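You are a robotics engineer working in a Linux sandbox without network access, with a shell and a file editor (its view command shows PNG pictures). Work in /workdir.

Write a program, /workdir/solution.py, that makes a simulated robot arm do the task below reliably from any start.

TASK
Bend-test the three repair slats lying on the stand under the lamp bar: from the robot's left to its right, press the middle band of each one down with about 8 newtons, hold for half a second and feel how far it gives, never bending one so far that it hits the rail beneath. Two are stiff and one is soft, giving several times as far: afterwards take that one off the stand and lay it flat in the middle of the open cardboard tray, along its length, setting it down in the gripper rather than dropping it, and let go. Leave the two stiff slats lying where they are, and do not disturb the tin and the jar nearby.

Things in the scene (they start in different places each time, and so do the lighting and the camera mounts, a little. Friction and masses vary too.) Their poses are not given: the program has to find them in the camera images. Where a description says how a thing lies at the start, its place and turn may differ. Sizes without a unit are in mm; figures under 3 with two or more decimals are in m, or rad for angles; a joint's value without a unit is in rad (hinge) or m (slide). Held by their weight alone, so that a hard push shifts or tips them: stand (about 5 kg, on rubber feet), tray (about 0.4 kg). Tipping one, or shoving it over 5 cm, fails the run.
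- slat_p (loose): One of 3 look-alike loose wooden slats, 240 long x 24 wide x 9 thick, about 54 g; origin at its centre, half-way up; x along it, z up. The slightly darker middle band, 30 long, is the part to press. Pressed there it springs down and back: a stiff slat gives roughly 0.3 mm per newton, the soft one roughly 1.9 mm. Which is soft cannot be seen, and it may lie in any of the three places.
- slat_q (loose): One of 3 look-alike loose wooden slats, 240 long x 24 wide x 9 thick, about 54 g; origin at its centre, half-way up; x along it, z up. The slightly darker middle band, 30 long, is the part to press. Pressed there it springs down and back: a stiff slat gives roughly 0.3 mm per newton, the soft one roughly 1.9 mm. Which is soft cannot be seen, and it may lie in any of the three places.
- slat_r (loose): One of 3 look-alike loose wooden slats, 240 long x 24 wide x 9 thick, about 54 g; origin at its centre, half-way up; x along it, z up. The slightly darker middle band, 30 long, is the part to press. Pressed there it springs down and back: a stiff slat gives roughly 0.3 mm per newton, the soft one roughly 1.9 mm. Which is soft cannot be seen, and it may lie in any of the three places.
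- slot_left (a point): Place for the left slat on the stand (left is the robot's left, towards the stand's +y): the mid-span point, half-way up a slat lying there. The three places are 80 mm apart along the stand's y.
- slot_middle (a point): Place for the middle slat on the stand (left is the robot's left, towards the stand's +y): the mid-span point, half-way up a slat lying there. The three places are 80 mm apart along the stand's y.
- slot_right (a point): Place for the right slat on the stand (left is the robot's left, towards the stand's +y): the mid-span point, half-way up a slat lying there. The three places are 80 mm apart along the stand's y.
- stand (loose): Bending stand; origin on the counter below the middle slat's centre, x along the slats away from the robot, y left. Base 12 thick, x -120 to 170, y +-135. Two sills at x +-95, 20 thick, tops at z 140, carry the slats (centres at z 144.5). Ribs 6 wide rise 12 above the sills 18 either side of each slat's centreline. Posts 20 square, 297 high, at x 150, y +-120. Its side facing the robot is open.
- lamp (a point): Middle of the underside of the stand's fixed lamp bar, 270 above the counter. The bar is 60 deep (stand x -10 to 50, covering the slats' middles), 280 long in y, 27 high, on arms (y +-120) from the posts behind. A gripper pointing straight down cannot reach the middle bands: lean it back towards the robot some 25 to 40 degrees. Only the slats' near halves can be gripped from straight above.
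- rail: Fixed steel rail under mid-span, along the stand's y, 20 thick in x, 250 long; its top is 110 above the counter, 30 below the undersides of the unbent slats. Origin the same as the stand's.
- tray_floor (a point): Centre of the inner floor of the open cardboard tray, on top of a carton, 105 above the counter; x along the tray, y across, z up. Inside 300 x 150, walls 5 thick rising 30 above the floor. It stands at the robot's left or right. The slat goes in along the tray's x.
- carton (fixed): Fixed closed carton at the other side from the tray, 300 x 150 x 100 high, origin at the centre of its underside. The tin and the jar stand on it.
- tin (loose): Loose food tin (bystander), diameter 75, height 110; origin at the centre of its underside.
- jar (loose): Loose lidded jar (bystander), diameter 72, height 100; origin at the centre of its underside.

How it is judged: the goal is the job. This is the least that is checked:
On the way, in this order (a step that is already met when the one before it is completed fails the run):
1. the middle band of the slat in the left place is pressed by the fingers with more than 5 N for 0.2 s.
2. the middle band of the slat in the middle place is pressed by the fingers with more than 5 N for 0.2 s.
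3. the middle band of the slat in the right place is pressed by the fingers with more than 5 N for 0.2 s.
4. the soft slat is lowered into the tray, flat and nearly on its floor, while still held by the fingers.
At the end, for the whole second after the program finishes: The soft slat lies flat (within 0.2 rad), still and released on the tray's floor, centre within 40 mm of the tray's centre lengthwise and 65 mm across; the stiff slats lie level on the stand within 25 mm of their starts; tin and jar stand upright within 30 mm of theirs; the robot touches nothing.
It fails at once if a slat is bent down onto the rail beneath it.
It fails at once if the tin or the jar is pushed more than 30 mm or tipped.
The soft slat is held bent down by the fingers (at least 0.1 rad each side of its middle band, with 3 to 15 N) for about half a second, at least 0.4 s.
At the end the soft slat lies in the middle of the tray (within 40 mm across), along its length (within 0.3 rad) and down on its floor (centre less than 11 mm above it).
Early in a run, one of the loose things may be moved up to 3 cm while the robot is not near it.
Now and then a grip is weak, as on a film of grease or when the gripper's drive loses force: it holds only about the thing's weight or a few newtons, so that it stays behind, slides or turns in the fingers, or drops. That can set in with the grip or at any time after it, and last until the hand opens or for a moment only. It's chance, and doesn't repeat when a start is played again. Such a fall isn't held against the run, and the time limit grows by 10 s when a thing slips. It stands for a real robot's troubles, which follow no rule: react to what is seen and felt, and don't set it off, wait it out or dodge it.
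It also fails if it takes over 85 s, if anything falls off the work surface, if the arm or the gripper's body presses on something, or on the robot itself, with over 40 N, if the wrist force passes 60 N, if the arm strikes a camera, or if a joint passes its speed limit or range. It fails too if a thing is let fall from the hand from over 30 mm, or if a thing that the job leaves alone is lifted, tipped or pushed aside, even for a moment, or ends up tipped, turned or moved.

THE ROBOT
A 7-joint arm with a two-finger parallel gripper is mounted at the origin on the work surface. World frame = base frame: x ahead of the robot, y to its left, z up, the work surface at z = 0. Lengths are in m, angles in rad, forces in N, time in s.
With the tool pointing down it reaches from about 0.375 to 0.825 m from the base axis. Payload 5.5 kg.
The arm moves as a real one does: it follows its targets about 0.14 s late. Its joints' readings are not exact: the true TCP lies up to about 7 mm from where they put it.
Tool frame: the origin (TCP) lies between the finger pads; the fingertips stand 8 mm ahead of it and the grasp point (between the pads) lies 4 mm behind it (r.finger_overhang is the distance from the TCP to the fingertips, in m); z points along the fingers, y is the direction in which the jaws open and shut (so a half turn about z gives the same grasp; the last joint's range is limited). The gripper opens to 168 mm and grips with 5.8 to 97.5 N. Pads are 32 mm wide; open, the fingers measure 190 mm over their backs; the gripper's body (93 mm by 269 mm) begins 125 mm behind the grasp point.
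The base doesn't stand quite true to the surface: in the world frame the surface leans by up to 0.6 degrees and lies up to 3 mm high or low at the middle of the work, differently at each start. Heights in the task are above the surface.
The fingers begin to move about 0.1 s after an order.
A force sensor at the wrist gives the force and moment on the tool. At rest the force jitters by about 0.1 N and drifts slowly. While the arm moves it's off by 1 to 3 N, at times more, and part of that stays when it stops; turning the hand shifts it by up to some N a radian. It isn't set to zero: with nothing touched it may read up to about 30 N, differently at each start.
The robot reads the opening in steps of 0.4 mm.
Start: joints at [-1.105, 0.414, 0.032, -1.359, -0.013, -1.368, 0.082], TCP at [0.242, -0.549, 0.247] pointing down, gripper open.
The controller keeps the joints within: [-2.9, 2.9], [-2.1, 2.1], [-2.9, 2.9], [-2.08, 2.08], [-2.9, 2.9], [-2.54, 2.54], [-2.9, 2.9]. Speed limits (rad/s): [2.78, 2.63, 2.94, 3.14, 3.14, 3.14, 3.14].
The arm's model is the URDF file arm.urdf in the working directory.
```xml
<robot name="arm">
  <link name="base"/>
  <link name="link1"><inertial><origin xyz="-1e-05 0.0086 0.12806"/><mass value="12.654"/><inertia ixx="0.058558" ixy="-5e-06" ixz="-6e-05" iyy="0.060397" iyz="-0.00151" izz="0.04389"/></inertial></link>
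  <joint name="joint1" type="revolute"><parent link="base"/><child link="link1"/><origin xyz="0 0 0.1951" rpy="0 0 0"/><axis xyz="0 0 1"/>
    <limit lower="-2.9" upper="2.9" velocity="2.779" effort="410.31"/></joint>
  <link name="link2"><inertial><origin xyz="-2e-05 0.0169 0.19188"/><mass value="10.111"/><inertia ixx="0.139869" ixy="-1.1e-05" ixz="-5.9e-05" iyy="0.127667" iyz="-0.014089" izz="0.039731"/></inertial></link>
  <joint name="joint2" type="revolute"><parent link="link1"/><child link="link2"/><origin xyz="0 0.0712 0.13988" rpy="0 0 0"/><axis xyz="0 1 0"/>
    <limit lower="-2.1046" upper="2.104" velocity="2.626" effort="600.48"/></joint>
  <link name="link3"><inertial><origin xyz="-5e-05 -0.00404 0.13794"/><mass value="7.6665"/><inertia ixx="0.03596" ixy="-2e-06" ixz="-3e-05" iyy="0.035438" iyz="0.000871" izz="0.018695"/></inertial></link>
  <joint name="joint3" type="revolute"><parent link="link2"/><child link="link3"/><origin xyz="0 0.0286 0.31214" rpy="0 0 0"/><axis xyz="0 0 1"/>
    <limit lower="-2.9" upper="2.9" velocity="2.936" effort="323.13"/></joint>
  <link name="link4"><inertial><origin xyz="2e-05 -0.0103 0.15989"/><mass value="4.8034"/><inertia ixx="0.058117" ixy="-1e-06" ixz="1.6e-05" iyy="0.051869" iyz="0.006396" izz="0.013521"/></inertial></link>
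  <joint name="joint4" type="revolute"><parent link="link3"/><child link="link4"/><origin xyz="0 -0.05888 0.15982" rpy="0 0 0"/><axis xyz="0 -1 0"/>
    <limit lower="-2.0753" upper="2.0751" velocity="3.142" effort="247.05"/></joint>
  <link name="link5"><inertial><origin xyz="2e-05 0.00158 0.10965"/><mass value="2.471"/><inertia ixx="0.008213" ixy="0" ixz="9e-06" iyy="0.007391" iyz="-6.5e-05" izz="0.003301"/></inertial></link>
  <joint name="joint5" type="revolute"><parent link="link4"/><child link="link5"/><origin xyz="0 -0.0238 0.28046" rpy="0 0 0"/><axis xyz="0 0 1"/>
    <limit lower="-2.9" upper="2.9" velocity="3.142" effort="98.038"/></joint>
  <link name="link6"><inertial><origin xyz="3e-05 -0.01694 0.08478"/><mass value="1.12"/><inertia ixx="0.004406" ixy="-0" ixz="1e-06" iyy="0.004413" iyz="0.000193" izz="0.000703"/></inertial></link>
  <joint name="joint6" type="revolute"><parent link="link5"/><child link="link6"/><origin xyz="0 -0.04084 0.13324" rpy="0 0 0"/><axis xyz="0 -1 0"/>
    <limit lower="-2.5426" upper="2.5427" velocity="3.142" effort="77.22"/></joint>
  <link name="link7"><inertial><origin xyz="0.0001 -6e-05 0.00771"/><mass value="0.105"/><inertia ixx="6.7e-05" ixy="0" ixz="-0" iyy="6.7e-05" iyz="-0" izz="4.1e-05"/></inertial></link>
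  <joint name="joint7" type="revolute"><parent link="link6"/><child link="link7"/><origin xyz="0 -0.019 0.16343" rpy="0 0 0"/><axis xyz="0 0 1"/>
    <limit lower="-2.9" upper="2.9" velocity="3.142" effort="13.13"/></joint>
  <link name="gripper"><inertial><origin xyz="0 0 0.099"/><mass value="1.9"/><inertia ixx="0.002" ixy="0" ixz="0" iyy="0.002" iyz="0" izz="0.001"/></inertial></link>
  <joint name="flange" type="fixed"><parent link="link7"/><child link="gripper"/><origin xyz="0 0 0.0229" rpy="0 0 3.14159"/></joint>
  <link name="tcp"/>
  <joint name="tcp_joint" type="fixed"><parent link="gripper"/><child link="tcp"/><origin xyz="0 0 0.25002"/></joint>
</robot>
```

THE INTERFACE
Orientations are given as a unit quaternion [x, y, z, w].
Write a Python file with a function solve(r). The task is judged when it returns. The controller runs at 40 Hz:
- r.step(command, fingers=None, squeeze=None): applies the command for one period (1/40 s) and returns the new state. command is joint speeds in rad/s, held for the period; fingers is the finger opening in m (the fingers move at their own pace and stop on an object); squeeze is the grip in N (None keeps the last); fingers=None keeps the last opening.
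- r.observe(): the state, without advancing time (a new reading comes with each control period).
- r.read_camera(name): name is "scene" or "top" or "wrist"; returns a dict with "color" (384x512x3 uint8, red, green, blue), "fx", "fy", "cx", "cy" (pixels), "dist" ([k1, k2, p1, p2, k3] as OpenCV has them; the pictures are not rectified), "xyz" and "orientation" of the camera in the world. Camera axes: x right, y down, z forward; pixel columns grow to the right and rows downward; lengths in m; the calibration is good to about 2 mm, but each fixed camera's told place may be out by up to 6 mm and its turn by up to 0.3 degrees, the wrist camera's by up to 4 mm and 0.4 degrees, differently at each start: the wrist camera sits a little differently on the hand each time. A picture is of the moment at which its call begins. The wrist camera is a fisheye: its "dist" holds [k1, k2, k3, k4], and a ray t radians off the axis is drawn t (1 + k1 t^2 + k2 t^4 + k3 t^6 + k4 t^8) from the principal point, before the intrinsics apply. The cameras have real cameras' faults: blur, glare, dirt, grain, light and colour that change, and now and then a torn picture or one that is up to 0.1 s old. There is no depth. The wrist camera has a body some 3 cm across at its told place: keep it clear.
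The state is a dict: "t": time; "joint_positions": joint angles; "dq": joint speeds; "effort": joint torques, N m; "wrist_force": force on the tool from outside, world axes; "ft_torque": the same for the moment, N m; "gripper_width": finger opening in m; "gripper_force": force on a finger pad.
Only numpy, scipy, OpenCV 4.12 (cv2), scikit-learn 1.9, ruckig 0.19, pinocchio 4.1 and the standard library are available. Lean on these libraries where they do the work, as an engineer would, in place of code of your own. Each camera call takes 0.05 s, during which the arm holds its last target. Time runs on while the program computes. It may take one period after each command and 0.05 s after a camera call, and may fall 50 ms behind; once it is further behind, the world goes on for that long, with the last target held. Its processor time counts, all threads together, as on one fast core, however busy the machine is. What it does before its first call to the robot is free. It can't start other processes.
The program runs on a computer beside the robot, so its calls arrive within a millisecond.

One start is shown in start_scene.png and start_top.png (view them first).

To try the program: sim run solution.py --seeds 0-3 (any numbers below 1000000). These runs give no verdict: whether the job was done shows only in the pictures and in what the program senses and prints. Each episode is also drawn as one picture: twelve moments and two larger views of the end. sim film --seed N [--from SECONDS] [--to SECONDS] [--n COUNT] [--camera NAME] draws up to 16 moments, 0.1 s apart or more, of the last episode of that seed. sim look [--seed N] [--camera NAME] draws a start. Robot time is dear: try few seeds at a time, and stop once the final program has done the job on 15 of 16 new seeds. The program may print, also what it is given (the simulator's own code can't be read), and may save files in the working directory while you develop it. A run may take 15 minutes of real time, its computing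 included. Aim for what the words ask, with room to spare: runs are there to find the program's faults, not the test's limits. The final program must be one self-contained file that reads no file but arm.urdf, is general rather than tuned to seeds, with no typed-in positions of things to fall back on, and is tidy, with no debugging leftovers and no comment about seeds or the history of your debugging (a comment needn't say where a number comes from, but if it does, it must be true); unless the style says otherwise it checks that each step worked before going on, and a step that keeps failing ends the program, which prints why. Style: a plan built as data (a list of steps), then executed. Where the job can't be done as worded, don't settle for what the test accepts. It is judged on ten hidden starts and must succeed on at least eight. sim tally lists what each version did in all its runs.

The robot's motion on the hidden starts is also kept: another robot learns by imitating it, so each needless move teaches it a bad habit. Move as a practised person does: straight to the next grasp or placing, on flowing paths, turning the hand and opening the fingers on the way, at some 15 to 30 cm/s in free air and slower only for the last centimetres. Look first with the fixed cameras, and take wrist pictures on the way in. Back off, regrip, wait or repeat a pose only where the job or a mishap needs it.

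View /workdir/start_scene.png

View /workdir/start_top.png

```bash
cd /workdir; ls -la; sim --help; cat arm.urdf | head -50; nproc; python3 -V
```

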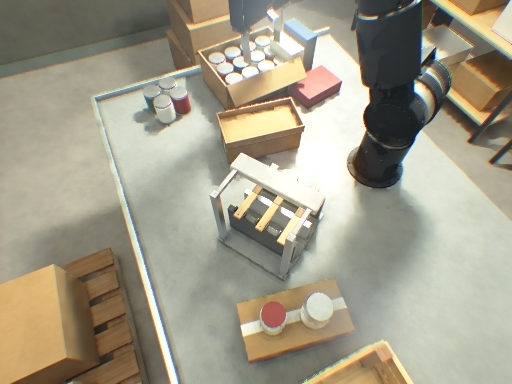

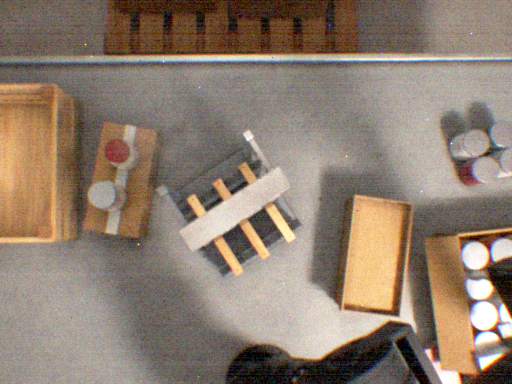

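```text
total 640
drwxr-xr-x  3 agent agent   4096 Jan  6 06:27 .
drwxr-xr-x 23 root  root    4096 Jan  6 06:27 ..
-rw-r--r--  1 agent agent   3487 Jan  1  1970 arm.urdf
drwxr-xr-x  2 agent agent   4096 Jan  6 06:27 pics
-rw-r--r--  1 agent agent 255895 Jan  1  1970 start_scene.png
-rw-r--r--  1 agent agent 378029 Jan  1  1970 start_top.png
usage: sim [-h] {run,look,film,tally} ...

positional arguments:
  {run,look,film,tally}

options:
  -h, --help            show this help message and exit
<robot name="arm">
  <link name="base"/>
  <link name="link1"><inertial><origin xyz="-1e-05 0.0086 0.12806"/><mass value="12.654"/><inertia ixx="0.058558" ixy="-5e-06" ixz="-6e-05" iyy="0.060397" iyz="-0.00151" izz="0.04389"/></inertial></link>
  <joint name="joint1" type="revolute"><parent link="base"/><child link="link1"/><origin xyz="0 0 0.1951" rpy="0 0 0"/><axis xyz="0 0 1"/>
    <limit lower="-2.9" upper="2.9" velocity="2.779" effort="410.31"/></joint>
  <link name="link2"><inertial><origin xyz="-2e-05 0.0169 0.19188"/><mass value="10.111"/><inertia ixx="0.139869" ixy="-1.1e-05" ixz="-5.9e-05" iyy="0.127667" iyz="-0.014089" izz="0.039731"/></inertial></link>
  <joint name="joint2" type="revolute"><parent link="link1"/><child link="link2"/><origin xyz="0 0.0712 0.13988" rpy="0 0 0"/><axis xyz="0 1 0"/>
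    <limit lower="-2.1046" upper="2.104" velocity="2.626" effort="600.48"/></joint>
  <link name="link3"><inertial><origin xyz="-5e-05 -0.00404 0.13794"/><mass value="7.6665"/><inertia ixx="0.03596" ixy="-2e-06" ixz="-3e-05" iyy="0.035438" iyz="0.000871" izz="0.018695"/></inertial></link>
  <joint name="joint3" type="revolute"><parent link="link2"/><child link="link3"/><origin xyz="0 0.0286 0.31214" rpy="0 0 0"/><axis xyz="0 0 1"/>
    <limit lower="-2.9" upper="2.9" velocity="2.936" effort="323.13"/></joint>
  <link name="link4"><inertial><origin xyz="2e-05 -0.0103 0.15989"/><mass value="4.8034"/><inertia ixx="0.058117" ixy="-1e-06" ixz="1.6e-05" iyy="0.051869" iyz="0.006396" izz="0.013521"/></inertial></link>
  <joint name="joint4" type="revolute"><parent link="link3"/><child link="link4"/><origin xyz="0 -0.05888 0.15982" rpy="0 0 0"/><axis xyz="0 -1 0"/>
    <limit lower="-2.0753" upper="2.0751" velocity="3.142" effort="247.05"/></joint>
  <link name="link5"><inertial><origin xyz="2e-05 0.00158 0.10965"/><mass value="2.471"/><inertia ixx="0.008213" ixy="0" ixz="9e-06" iyy="0.007391" iyz="-6.5e-05" izz="0.003301"/></inertial></link>
  <joint name="joint5" type="revolute"><parent link="link4"/><child link="link5"/><origin xyz="0 -0.0238 0.28046" rpy="0 0 0"/><axis xyz="0 0 1"/>
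    <limit lower="-2.9" upper="2.9" velocity="3.142" effort="98.038"/></joint>
  <link name="link6"><inertial><origin xyz="3e-05 -0.01694 0.08478"/><mass value="1.12"/><inertia ixx="0.004406" ixy="-0" ixz="1e-06" iyy="0.004413" iyz="0.000193" izz="0.000703"/></inertial></link>
  <joint name="joint6" type="revolute"><parent link="link5"/><child link="link6"/><origin xyz="0 -0.04084 0.13324" rpy="0 0 0"/><axis xyz="0 -1 0"/>
    <limit lower="-2.5426" upper="2.5427" velocity="3.142" effort="77.22"/></joint>
  <link name="link7"><inertial><origin xyz="0.0001 -6e-05 0.00771"/><mass value="0.105"/><inertia ixx="6.7e-05" ixy="0" ixz="-0" iyy="6.7e-05" iyz="-0" izz="4.1e-05"/></inertial></link>
  <joint name="joint7" type="revolute"><parent link="link6"/><child link="link7"/><origin xyz="0 -0.019 0.16343" rpy="0 0 0"/><axis xyz="0 0 1"/>
    <limit lower="-2.9" upper="2.9" velocity="3.142" effort="13.13"/></joint>
  <link name="gripper"><inertial><origin xyz="0 0 0.099"/><mass value="1.9"/><inertia ixx="0.002" ixy="0" ixz="0" iyy="0.002" iyz="0" izz="0.001"/></inertial></link>
  <joint name="flange" type="fixed"><parent link="link7"/><child link="gripper"/><origin xyz="0 0 0.0229" rpy="0 0 3.14159"/></joint>
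  <link name="tcp"/>
  <joint name="tcp_joint" type="fixed"><parent link="gripper"/><child link="tcp"/><origin xyz="0 0 0.25002"/></joint>
</robot>4
Python 3.13.15
```

```bash
cd /workdir; for c in run look film tally; do sim $c --help; done; ls pics; for s in 1 2 3; do sim look --seed $s; done; ls pics
```

```text
usage: sim run [-h] [--seeds SEEDS] [--film] program

positional arguments:
  program

options:
  -h, --help     show this help message and exit
  --seeds SEEDS
  --film
usage: sim look [-h] [--seed SEED] [--camera CAMERA]

options:
  -h, --help       show this help message and exit
  --seed SEED
  --camera CAMERA
usage: sim film [-h] [--seed SEED] [--from START] [--to STOP] [--n N]
                [--camera CAMERA]

options:
  -h, --help       show this help message and exit
  --seed SEED
  --from START
  --to STOP
  --n N
  --camera CAMERA
usage: sim tally [-h] [program]

positional arguments:
  program

options:
  -h, --help  show this help message and exit
picture: /workdir/pics/look_1.png
picture: /workdir/pics/look_2.png
picture: /workdir/pics/look_3.png
look_1.png
look_2.png
look_3.png
```

View /workdir/pics/look_1.png

View /workdir/pics/look_2.png

View /workdir/pics/look_3.png

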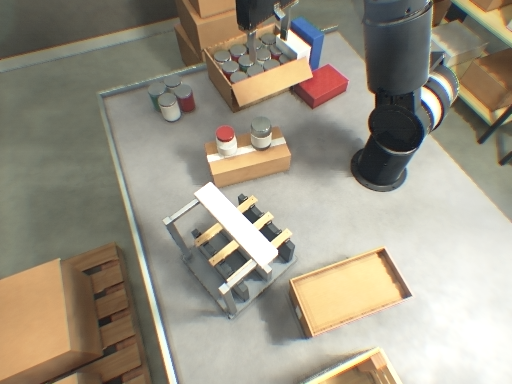

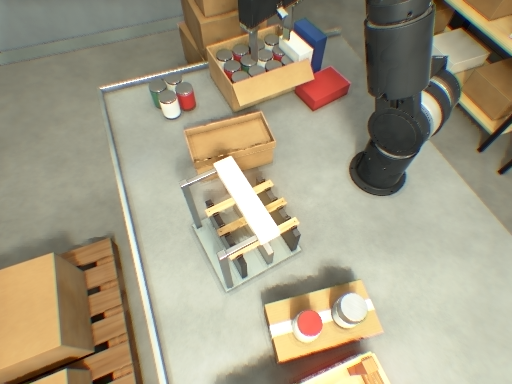

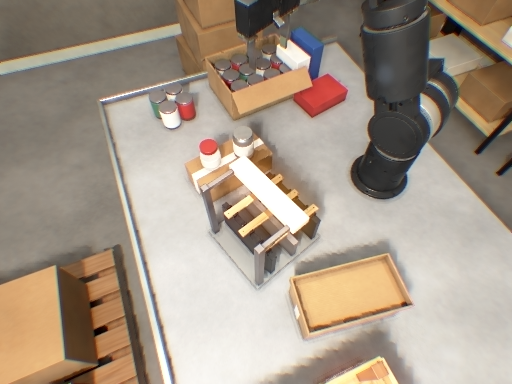

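```bash
mkdir -p /workdir/dev /workdir/data; cd /workdir; cat > dev/capture.py <<'E'
import pickle, time, os, numpy as np
def solve(r):
    out={'state':r.observe(),'pics':[]}
    for k in range(2):
        for n in ('top','scene','wrist'):
            p=r.read_camera(n); p['name']=n; out['pics'].append(p)
    i=len(os.listdir('data'))
    fn='data/cap_%d.pkl'%time.time_ns()
    pickle.dump(out,open(fn,'wb'))
    print(fn, out['state'], r.finger_overhang, [a for a in dir(r) if a[0]!='_'])
    for p in out['pics'][:3]: print({k:v for k,v in p.items() if k!='color'})
E
time sim run dev/capture.py --seeds 0-7; ls data pics
```

```text
seed 0: ran (1.6 s)
  peaks (forces smoothed over 0.04 s; joint_speed as a share of its limit): {'wrist_N': 0.04, 'joint_speed': 0.0}
  printed:
    data/cap_1799216955078469742.pkl {'t': 0.0, 'joint_positions': array([-1.10551289,  0.41455379,  0.03217978, -1.35974686, -0.01312422,
           -1.36843721,  0.08152823]), 'dq': array([-1.59107052e-03, -7.33251091e-04, -1.59817014e-03,  4.07537379e-04,
            1.12328301e-03,  1.82427979e-03, -4.94965158e-06]), 'effort': array([-2.71303686e-01, -6.96497474e+01, -3.68937651e+00,  2.90139124e+01,
           -1.75990358e+00, -2.59456775e-02,  2.70930381e-02]), 'wrist_force': array([  7.98499144,  15.50249577, -25.97658895]), 'ft_torque': array([ 0.48822182, -0.02929124,  0.13132329]), 'gripper_force': 0.0, 'gripper_width': 0.167765} 0.008 ['MotionError', 'finger_overhang', 'observe', 'read_camera', 'step']
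    {'fx': 486.6346666666667, 'fy': 486.12266666666665, 'cx': 252.25733333333332, 'cy': 194.01733333333334, 'dist': array([0., 0., 0., 0., 0.]), 'xyz': array([0.42086464, 0.0152494 , 1.4232256 ]), 'orientation': array([ 0.71041771, -0.70273882,  0.02462421, -0.0292998 ]), 'name': 'top'}
    {'fx': 319.6, 'fy': 319.6, 'cx': 256.78000000000003, 'cy': 198.7, 'dist': array([0.0338, 0.    , 0.    , 0.    , 0.    ]), 'xyz': array([0.73686092, 0.46041436, 1.06025854]), 'orientation': array([ 0.22280436,  0.9421174 , -0.24279071, -0.06185215]), 'name': 'scene'}
    {'fx': 196.928, 'fy': 196.9472, 'cx': 250.23919999999998, 'cy': 201.9608, 'dist': array([-0.02315,  0.0018 , -0.00017, -0.00064]), 'xyz': array([ 0.29189284, -0.60024921,  0.47495458]), 'orientation': array([-0.20552971,  0.97391838,  0.09405222, -0.01986727]), 'name': 'wrist'}
seed 1: ran (1.6 s)
  peaks (forces smoothed over 0.04 s; joint_speed as a share of its limit): {'wrist_N': 0.03, 'joint_speed': 0.0}
  printed:
    data/cap_1799216954635602359.pkl {'t': 0.0, 'joint_positions': array([-1.10550136,  0.41457192,  0.03215017, -1.35976253, -0.01312186,
           -1.36838834,  0.08149228]), 'dq': array([-1.33725545e-03, -6.31603724e-05,  1.56749691e-03,  1.25106113e-03,
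            9.08261440e-04,  1.26311639e-03,  6.89748900e-04]), 'effort': array([ 4.64583364e-01, -6.97672762e+01, -3.37509468e+00,  3.53318354e+01,
           -1.67206062e+00, -2.44555889e-02,  2.66386694e-02]), 'wrist_force': array([  2.35149549, -14.66822472,  -6.69542643]), 'ft_torque': array([ 0.0358209 , -0.00441478,  0.01134258]), 'gripper_force': 0.0, 'gripper_width': 0.167765} 0.008 ['MotionError', 'finger_overhang', 'observe', 'read_camera', 'step']
    {'fx': 486.6346666666667, 'fy': 486.12266666666665, 'cx': 252.25733333333332, 'cy': 194.01733333333334, 'dist': array([0., 0., 0., 0., 0.]), 'xyz': array([0.43159018, 0.04461499, 1.40309239]), 'orientation': array([ 0.71201349, -0.70117992,  0.03309337, -0.01698074]), 'name': 'top'}
    {'fx': 319.6, 'fy': 319.6, 'cx': 256.78000000000003, 'cy': 198.7, 'dist': array([0.0338, 0.    , 0.    , 0.    , 0.    ]), 'xyz': array([0.72956083, 0.48763501, 1.053539  ]), 'orientation': array([ 0.19433008,  0.9475471 , -0.24898508, -0.04895658]), 'name': 'scene'}
    {'fx': 196.928, 'fy': 196.9472, 'cx': 250.23919999999998, 'cy': 201.9608, 'dist': array([-0.02315,  0.0018 , -0.00017, -0.00064]), 'xyz': array([ 0.29189043, -0.60025177,  0.474955  ]), 'orientation': array([-0.20552457,  0.97391956,  0.09405099, -0.01986851]), 'name': 'wrist'}
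seed 2: ran (1.6 s)
  peaks (forces smoothed over 0.04 s; joint_speed as a share of its limit): {'wrist_N': 0.08, 'joint_speed': 0.0}
  printed:
    data/cap_1799216954506490046.pkl {'t': 0.0, 'joint_positions': array([-1.10546871,  0.41456565,  0.03216695, -1.35974848, -0.01313839,
           -1.36837447,  0.08150464]), 'dq': array([ 0.00094122,  0.00047434,  0.00086419, -0.00156542,  0.00130551,
            0.000638  ,  0.0003404 ]), 'effort': array([-4.47300704e-01, -8.85594919e+01, -3.79054830e+00,  2.90179874e+01,
           -1.76631248e+00, -2.21243318e-02, -4.65818087e-03]), 'wrist_force': array([ -0.59562835,  -5.68056841, -22.26293117]), 'ft_torque': array([ 0.15272504, -0.32557062,  0.07811625]), 'gripper_force': 0.0, 'gripper_width': 0.167765} 0.008 ['MotionError', 'finger_overhang', 'observe', 'read_camera', 'step']
    {'fx': 486.6346666666667, 'fy': 486.12266666666665, 'cx': 252.25733333333332, 'cy': 194.01733333333334, 'dist': array([0., 0., 0., 0., 0.]), 'xyz': array([0.41531911, 0.00545095, 1.40281811]), 'orientation': array([ 0.70689582, -0.70611504,  0.01383423, -0.03883886]), 'name': 'top'}
    {'fx': 319.6, 'fy': 319.6, 'cx': 256.78000000000003, 'cy': 198.7, 'dist': array([0.0338, 0.    , 0.    , 0.    , 0.    ]), 'xyz': array([0.70734416, 0.48525342, 1.05266559]), 'orientation': array([ 0.18006799,  0.95110847, -0.24536076, -0.05259561]), 'name': 'scene'}
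    {'fx': 196.928, 'fy': 196.9472, 'cx': 250.23919999999998, 'cy': 201.9608, 'dist': array([-0.02315,  0.0018 , -0.00017, -0.00064]), 'xyz': array([ 0.29189852, -0.60024404,  0.47495905]), 'orientation': array([-0.20553082,  0.97391839,  0.09404986, -0.01986633]), 'name': 'wrist'}
seed 3: ran (1.6 s)
  peaks (forces smoothed over 0.04 s; joint_speed as a share of its limit): {'wrist_N': 0.07, 'joint_speed': 0.0}
  printed:
    data/cap_1799216954489657717.pkl {'t': 0.0, 'joint_positions': array([-1.10548376,  0.41456719,  0.03215221, -1.35975039, -0.01309282,
           -1.36839519,  0.08151037]), 'dq': array([ 1.35824641e-04,  8.42264688e-04, -3.09783543e-04, -7.40952946e-04,
           -1.34532226e-05, -1.06699674e-03, -1.17857660e-04]), 'effort': array([-6.63538976e-01, -8.92936440e+01, -4.01117641e+00,  2.89044483e+01,
           -1.79666153e+00, -5.12756847e-02,  3.27337743e-02]), 'wrist_force': array([ 7.28359077, -0.08805362,  0.56541033]), 'ft_torque': array([-0.00720295, -0.09664537,  0.05482133]), 'gripper_force': 0.0, 'gripper_width': 0.167765} 0.008 ['MotionError', 'finger_overhang', 'observe', 'read_camera', 'step']
    {'fx': 486.6346666666667, 'fy': 486.12266666666665, 'cx': 252.25733333333332, 'cy': 194.01733333333334, 'dist': array([0., 0., 0., 0., 0.]), 'xyz': array([0.4324549 , 0.00754158, 1.43345663]), 'orientation': array([ 0.71210654, -0.70162976,  0.01464134, -0.02013909]), 'name': 'top'}
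    {'fx': 319.6, 'fy': 319.6, 'cx': 256.78000000000003, 'cy': 198.7, 'dist': array([0.0338, 0.    , 0.    , 0.    , 0.    ]), 'xyz': array([0.7157717 , 0.48931179, 1.05142531]), 'orientation': array([ 0.19289082,  0.94490488, -0.2601779 , -0.04749061]), 'name': 'scene'}
    {'fx': 196.928, 'fy': 196.9472, 'cx': 250.23919999999998, 'cy': 201.9608, 'dist': array([-0.02315,  0.0018 , -0.00017, -0.00064]), 'xyz': array([ 0.29189983, -0.60024756,  0.47495489]), 'orientation': array([-0.20553352,  0.97391777,  0.09405065, -0.01986524]), 'name': 'wrist'}
seed 4: ran (1.6 s)
  peaks (forces smoothed over 0.04 s; joint_speed as a share of its limit): {'wrist_N': 0.04, 'joint_speed': 0.0}
  printed:
    data/cap_1799216958439185442.pkl {'t': 0.0, 'joint_positions': array([-1.10549656,  0.41457388,  0.03215768, -1.35973572, -0.01311755,
           -1.368398  ,  0.08147094]), 'dq': array([-4.36565493e-04, -6.73039058e-04, -5.54158574e-04, -1.02132358e-04,
            6.56956552e-04,  3.83151355e-04,  8.28885640e-07]), 'effort': array([ 3.98436138e-01, -6.99911843e+01, -3.48191033e+00,  2.89713857e+01,
           -1.71305486e+00, -8.87257747e-03, -1.18616399e-02]), 'wrist_force': array([-18.06057064,  -1.45709021,  -5.49378039]), 'ft_torque': array([-0.07176359,  0.48817685,  0.13195754]), 'gripper_force': 0.0, 'gripper_width': 0.167765} 0.008 ['MotionError', 'finger_overhang', 'observe', 'read_camera', 'step']
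    {'fx': 486.6346666666667, 'fy': 486.12266666666665, 'cx': 252.25733333333332, 'cy': 194.01733333333334, 'dist': array([0., 0., 0., 0., 0.]), 'xyz': array([0.445056  , 0.01719071, 1.42971912]), 'orientation': array([-0.69695903,  0.7162721 , -0.02466576,  0.0243719 ]), 'name': 'top'}
    {'fx': 319.6, 'fy': 319.6, 'cx': 256.78000000000003, 'cy': 198.7, 'dist': array([0.0338, 0.    , 0.    , 0.    , 0.    ]), 'xyz': array([0.75584396, 0.4848306 , 1.04550196]), 'orientation': array([ 0.2270544 ,  0.93365452, -0.266788  , -0.07456338]), 'name': 'scene'}
    {'fx': 196.928, 'fy': 196.9472, 'cx': 250.23919999999998, 'cy': 201.9608, 'dist': array([-0.02315,  0.0018 , -0.00017, -0.00064]), 'xyz': array([ 0.29189243, -0.60025104,  0.47495317]), 'orientation': array([-0.2055252 ,  0.97391931,  0.09405217, -0.01986856]), 'name': 'wrist'}
seed 5: ran (1.6 s)
  peaks (forces smoothed over 0.04 s; joint_speed as a share of its limit): {'wrist_N': 0.09, 'joint_speed': 0.0}
  printed:
    data/cap_1799216958149547129.pkl {'t': 0.0, 'joint_positions': array([-1.105485  ,  0.41454489,  0.03215642, -1.35977581, -0.01311141,
           -1.36842409,  0.08146529]), 'dq': array([-0.00074923, -0.00130049,  0.00052762, -0.00024539,  0.00064747,
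           -0.00147948, -0.00078423]), 'effort': array([-3.98595852e-01, -8.83513492e+01, -3.70782405e+00,  3.53087363e+01,
           -1.78097765e+00, -1.45589622e-02,  3.90349736e-02]), 'wrist_force': array([  3.61209757, -18.25754663,  -3.54654384]), 'ft_torque': array([-1.24333798, -0.14566143, -0.50658839]), 'gripper_force': 0.0, 'gripper_width': 0.167765} 0.008 ['MotionError', 'finger_overhang', 'observe', 'read_camera', 'step']
    {'fx': 486.6346666666667, 'fy': 486.12266666666665, 'cx': 252.25733333333332, 'cy': 194.01733333333334, 'dist': array([0., 0., 0., 0., 0.]), 'xyz': array([0.4240828 , 0.01058185, 1.43298139]), 'orientation': array([-0.70422349,  0.70918101, -0.02273814,  0.02479006]), 'name': 'top'}
    {'fx': 319.6, 'fy': 319.6, 'cx': 256.78000000000003, 'cy': 198.7, 'dist': array([0.0338, 0.    , 0.    , 0.    , 0.    ]), 'xyz': array([0.7490432 , 0.47844668, 1.05476324]), 'orientation': array([ 0.2028429 ,  0.94299535, -0.25744801, -0.05774992]), 'name': 'scene'}
    {'fx': 196.928, 'fy': 196.9472, 'cx': 250.23919999999998, 'cy': 201.9608, 'dist': array([-0.02315,  0.0018 , -0.00017, -0.00064]), 'xyz': array([ 0.29189585, -0.6002454 ,  0.47496122]), 'orientation': array([-0.20553062,  0.97391857,  0.09404846, -0.01986607]), 'name': 'wrist'}
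seed 6: ran (1.6 s)
  peaks (forces smoothed over 0.04 s; joint_speed as a share of its limit): {'wrist_N': 0.03, 'joint_speed': 0.0}
  printed:
    data/cap_1799216958423262763.pkl {'t': 0.0, 'joint_positions': array([-1.10551983,  0.41454927,  0.03215206, -1.35975595, -0.01314708,
           -1.36837743,  0.08149661]), 'dq': array([ 0.00011767, -0.00088439, -0.0006221 ,  0.00058719, -0.00022799,
           -0.00062223,  0.000186  ]), 'effort': array([ 3.23843997e-01, -6.96454090e+01, -3.43912319e+00,  3.53176808e+01,
           -1.73600401e+00, -9.53806526e-03,  6.10555472e-03]), 'wrist_force': array([-8.15642172, 20.58064705,  2.30384296]), 'ft_torque': array([ 0.62620189,  0.31950594, -0.63675843]), 'gripper_force': 0.0, 'gripper_width': 0.167765} 0.008 ['MotionError', 'finger_overhang', 'observe', 'read_camera', 'step']
    {'fx': 486.6346666666667, 'fy': 486.12266666666665, 'cx': 252.25733333333332, 'cy': 194.01733333333334, 'dist': array([0., 0., 0., 0., 0.]), 'xyz': array([0.42561449, 0.02535907, 1.40375414]), 'orientation': array([ 0.71312595, -0.69971215,  0.03357881, -0.02695829]), 'name': 'top'}
    {'fx': 319.6, 'fy': 319.6, 'cx': 256.78000000000003, 'cy': 198.7, 'dist': array([0.0338, 0.    , 0.    , 0.    , 0.    ]), 'xyz': array([0.74629566, 0.49242327, 1.06177311]), 'orientation': array([ 0.21445748,  0.94110861, -0.25313455, -0.06515723]), 'name': 'scene'}
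    {'fx': 196.928, 'fy': 196.9472, 'cx': 250.23919999999998, 'cy': 201.9608, 'dist': array([-0.02315,  0.0018 , -0.00017, -0.00064]), 'xyz': array([ 0.29189115, -0.60025155,  0.47495563]), 'orientation': array([-0.2055256 ,  0.97391936,  0.09405086, -0.01986817]), 'name': 'wrist'}
seed 7: ran (1.6 s)
  peaks (forces smoothed over 0.04 s; joint_speed as a share of its limit): {'wrist_N': 0.09, 'joint_speed': 0.0}
  printed:
    data/cap_1799216959153225899.pkl {'t': 0.0, 'joint_positions': array([-1.10550421,  0.41456641,  0.03215403, -1.35978302, -0.01311387,
           -1.3684168 ,  0.08149593]), 'dq': array([ 0.00016147,  0.00016953,  0.00127816, -0.00064321,  0.0005063 ,
            0.00061524, -0.00039657]), 'effort': array([-5.96600196e-01, -8.86025048e+01, -3.91040221e+00,  3.53534152e+01,
           -1.80160822e+00, -5.76053188e-02,  2.91145106e-02]), 'wrist_force': array([  4.31560025, -14.46333541,   1.62002303]), 'ft_torque': array([-0.34592183, -0.11658148, -0.14175041]), 'gripper_force': 0.0, 'gripper_width': 0.167765} 0.008 ['MotionError', 'finger_overhang', 'observe', 'read_camera', 'step']
    {'fx': 486.6346666666667, 'fy': 486.12266666666665, 'cx': 252.25733333333332, 'cy': 194.01733333333334, 'dist': array([0., 0., 0., 0., 0.]), 'xyz': array([0.39822611, 0.01159024, 1.41172196]), 'orientation': array([ 0.71638009, -0.69596147,  0.02624148, -0.04181604]), 'name': 'top'}
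    {'fx': 319.6, 'fy': 319.6, 'cx': 256.78000000000003, 'cy': 198.7, 'dist': array([0.0338, 0.    , 0.    , 0.    , 0.    ]), 'xyz': array([0.70699158, 0.46436625, 1.03627932]), 'orientation': array([ 0.20415873,  0.94623971, -0.24643329, -0.04711968]), 'name': 'scene'}
    {'fx': 196.928, 'fy': 196.9472, 'cx': 250.23919999999998, 'cy': 201.9608, 'dist': array([-0.02315,  0.0018 , -0.00017, -0.00064]), 'xyz': array([ 0.29190496, -0.60024693,  0.47495806]), 'orientation': array([-0.20553249,  0.97391816,  0.09404883, -0.01986534]), 'name': 'wrist'}
8 run
data:
cap_1799216954489657717.pkl
cap_1799216954506490046.pkl
cap_1799216954635602359.pkl
cap_1799216955078469742.pkl
cap_1799216958149547129.pkl
cap_1799216958423262763.pkl
cap_1799216958439185442.pkl
cap_1799216959153225899.pkl

pics:
look_1.png
look_2.png
look_3.png

real	0m8.271s
user	0m0.031s
sys	0m0.000s
```

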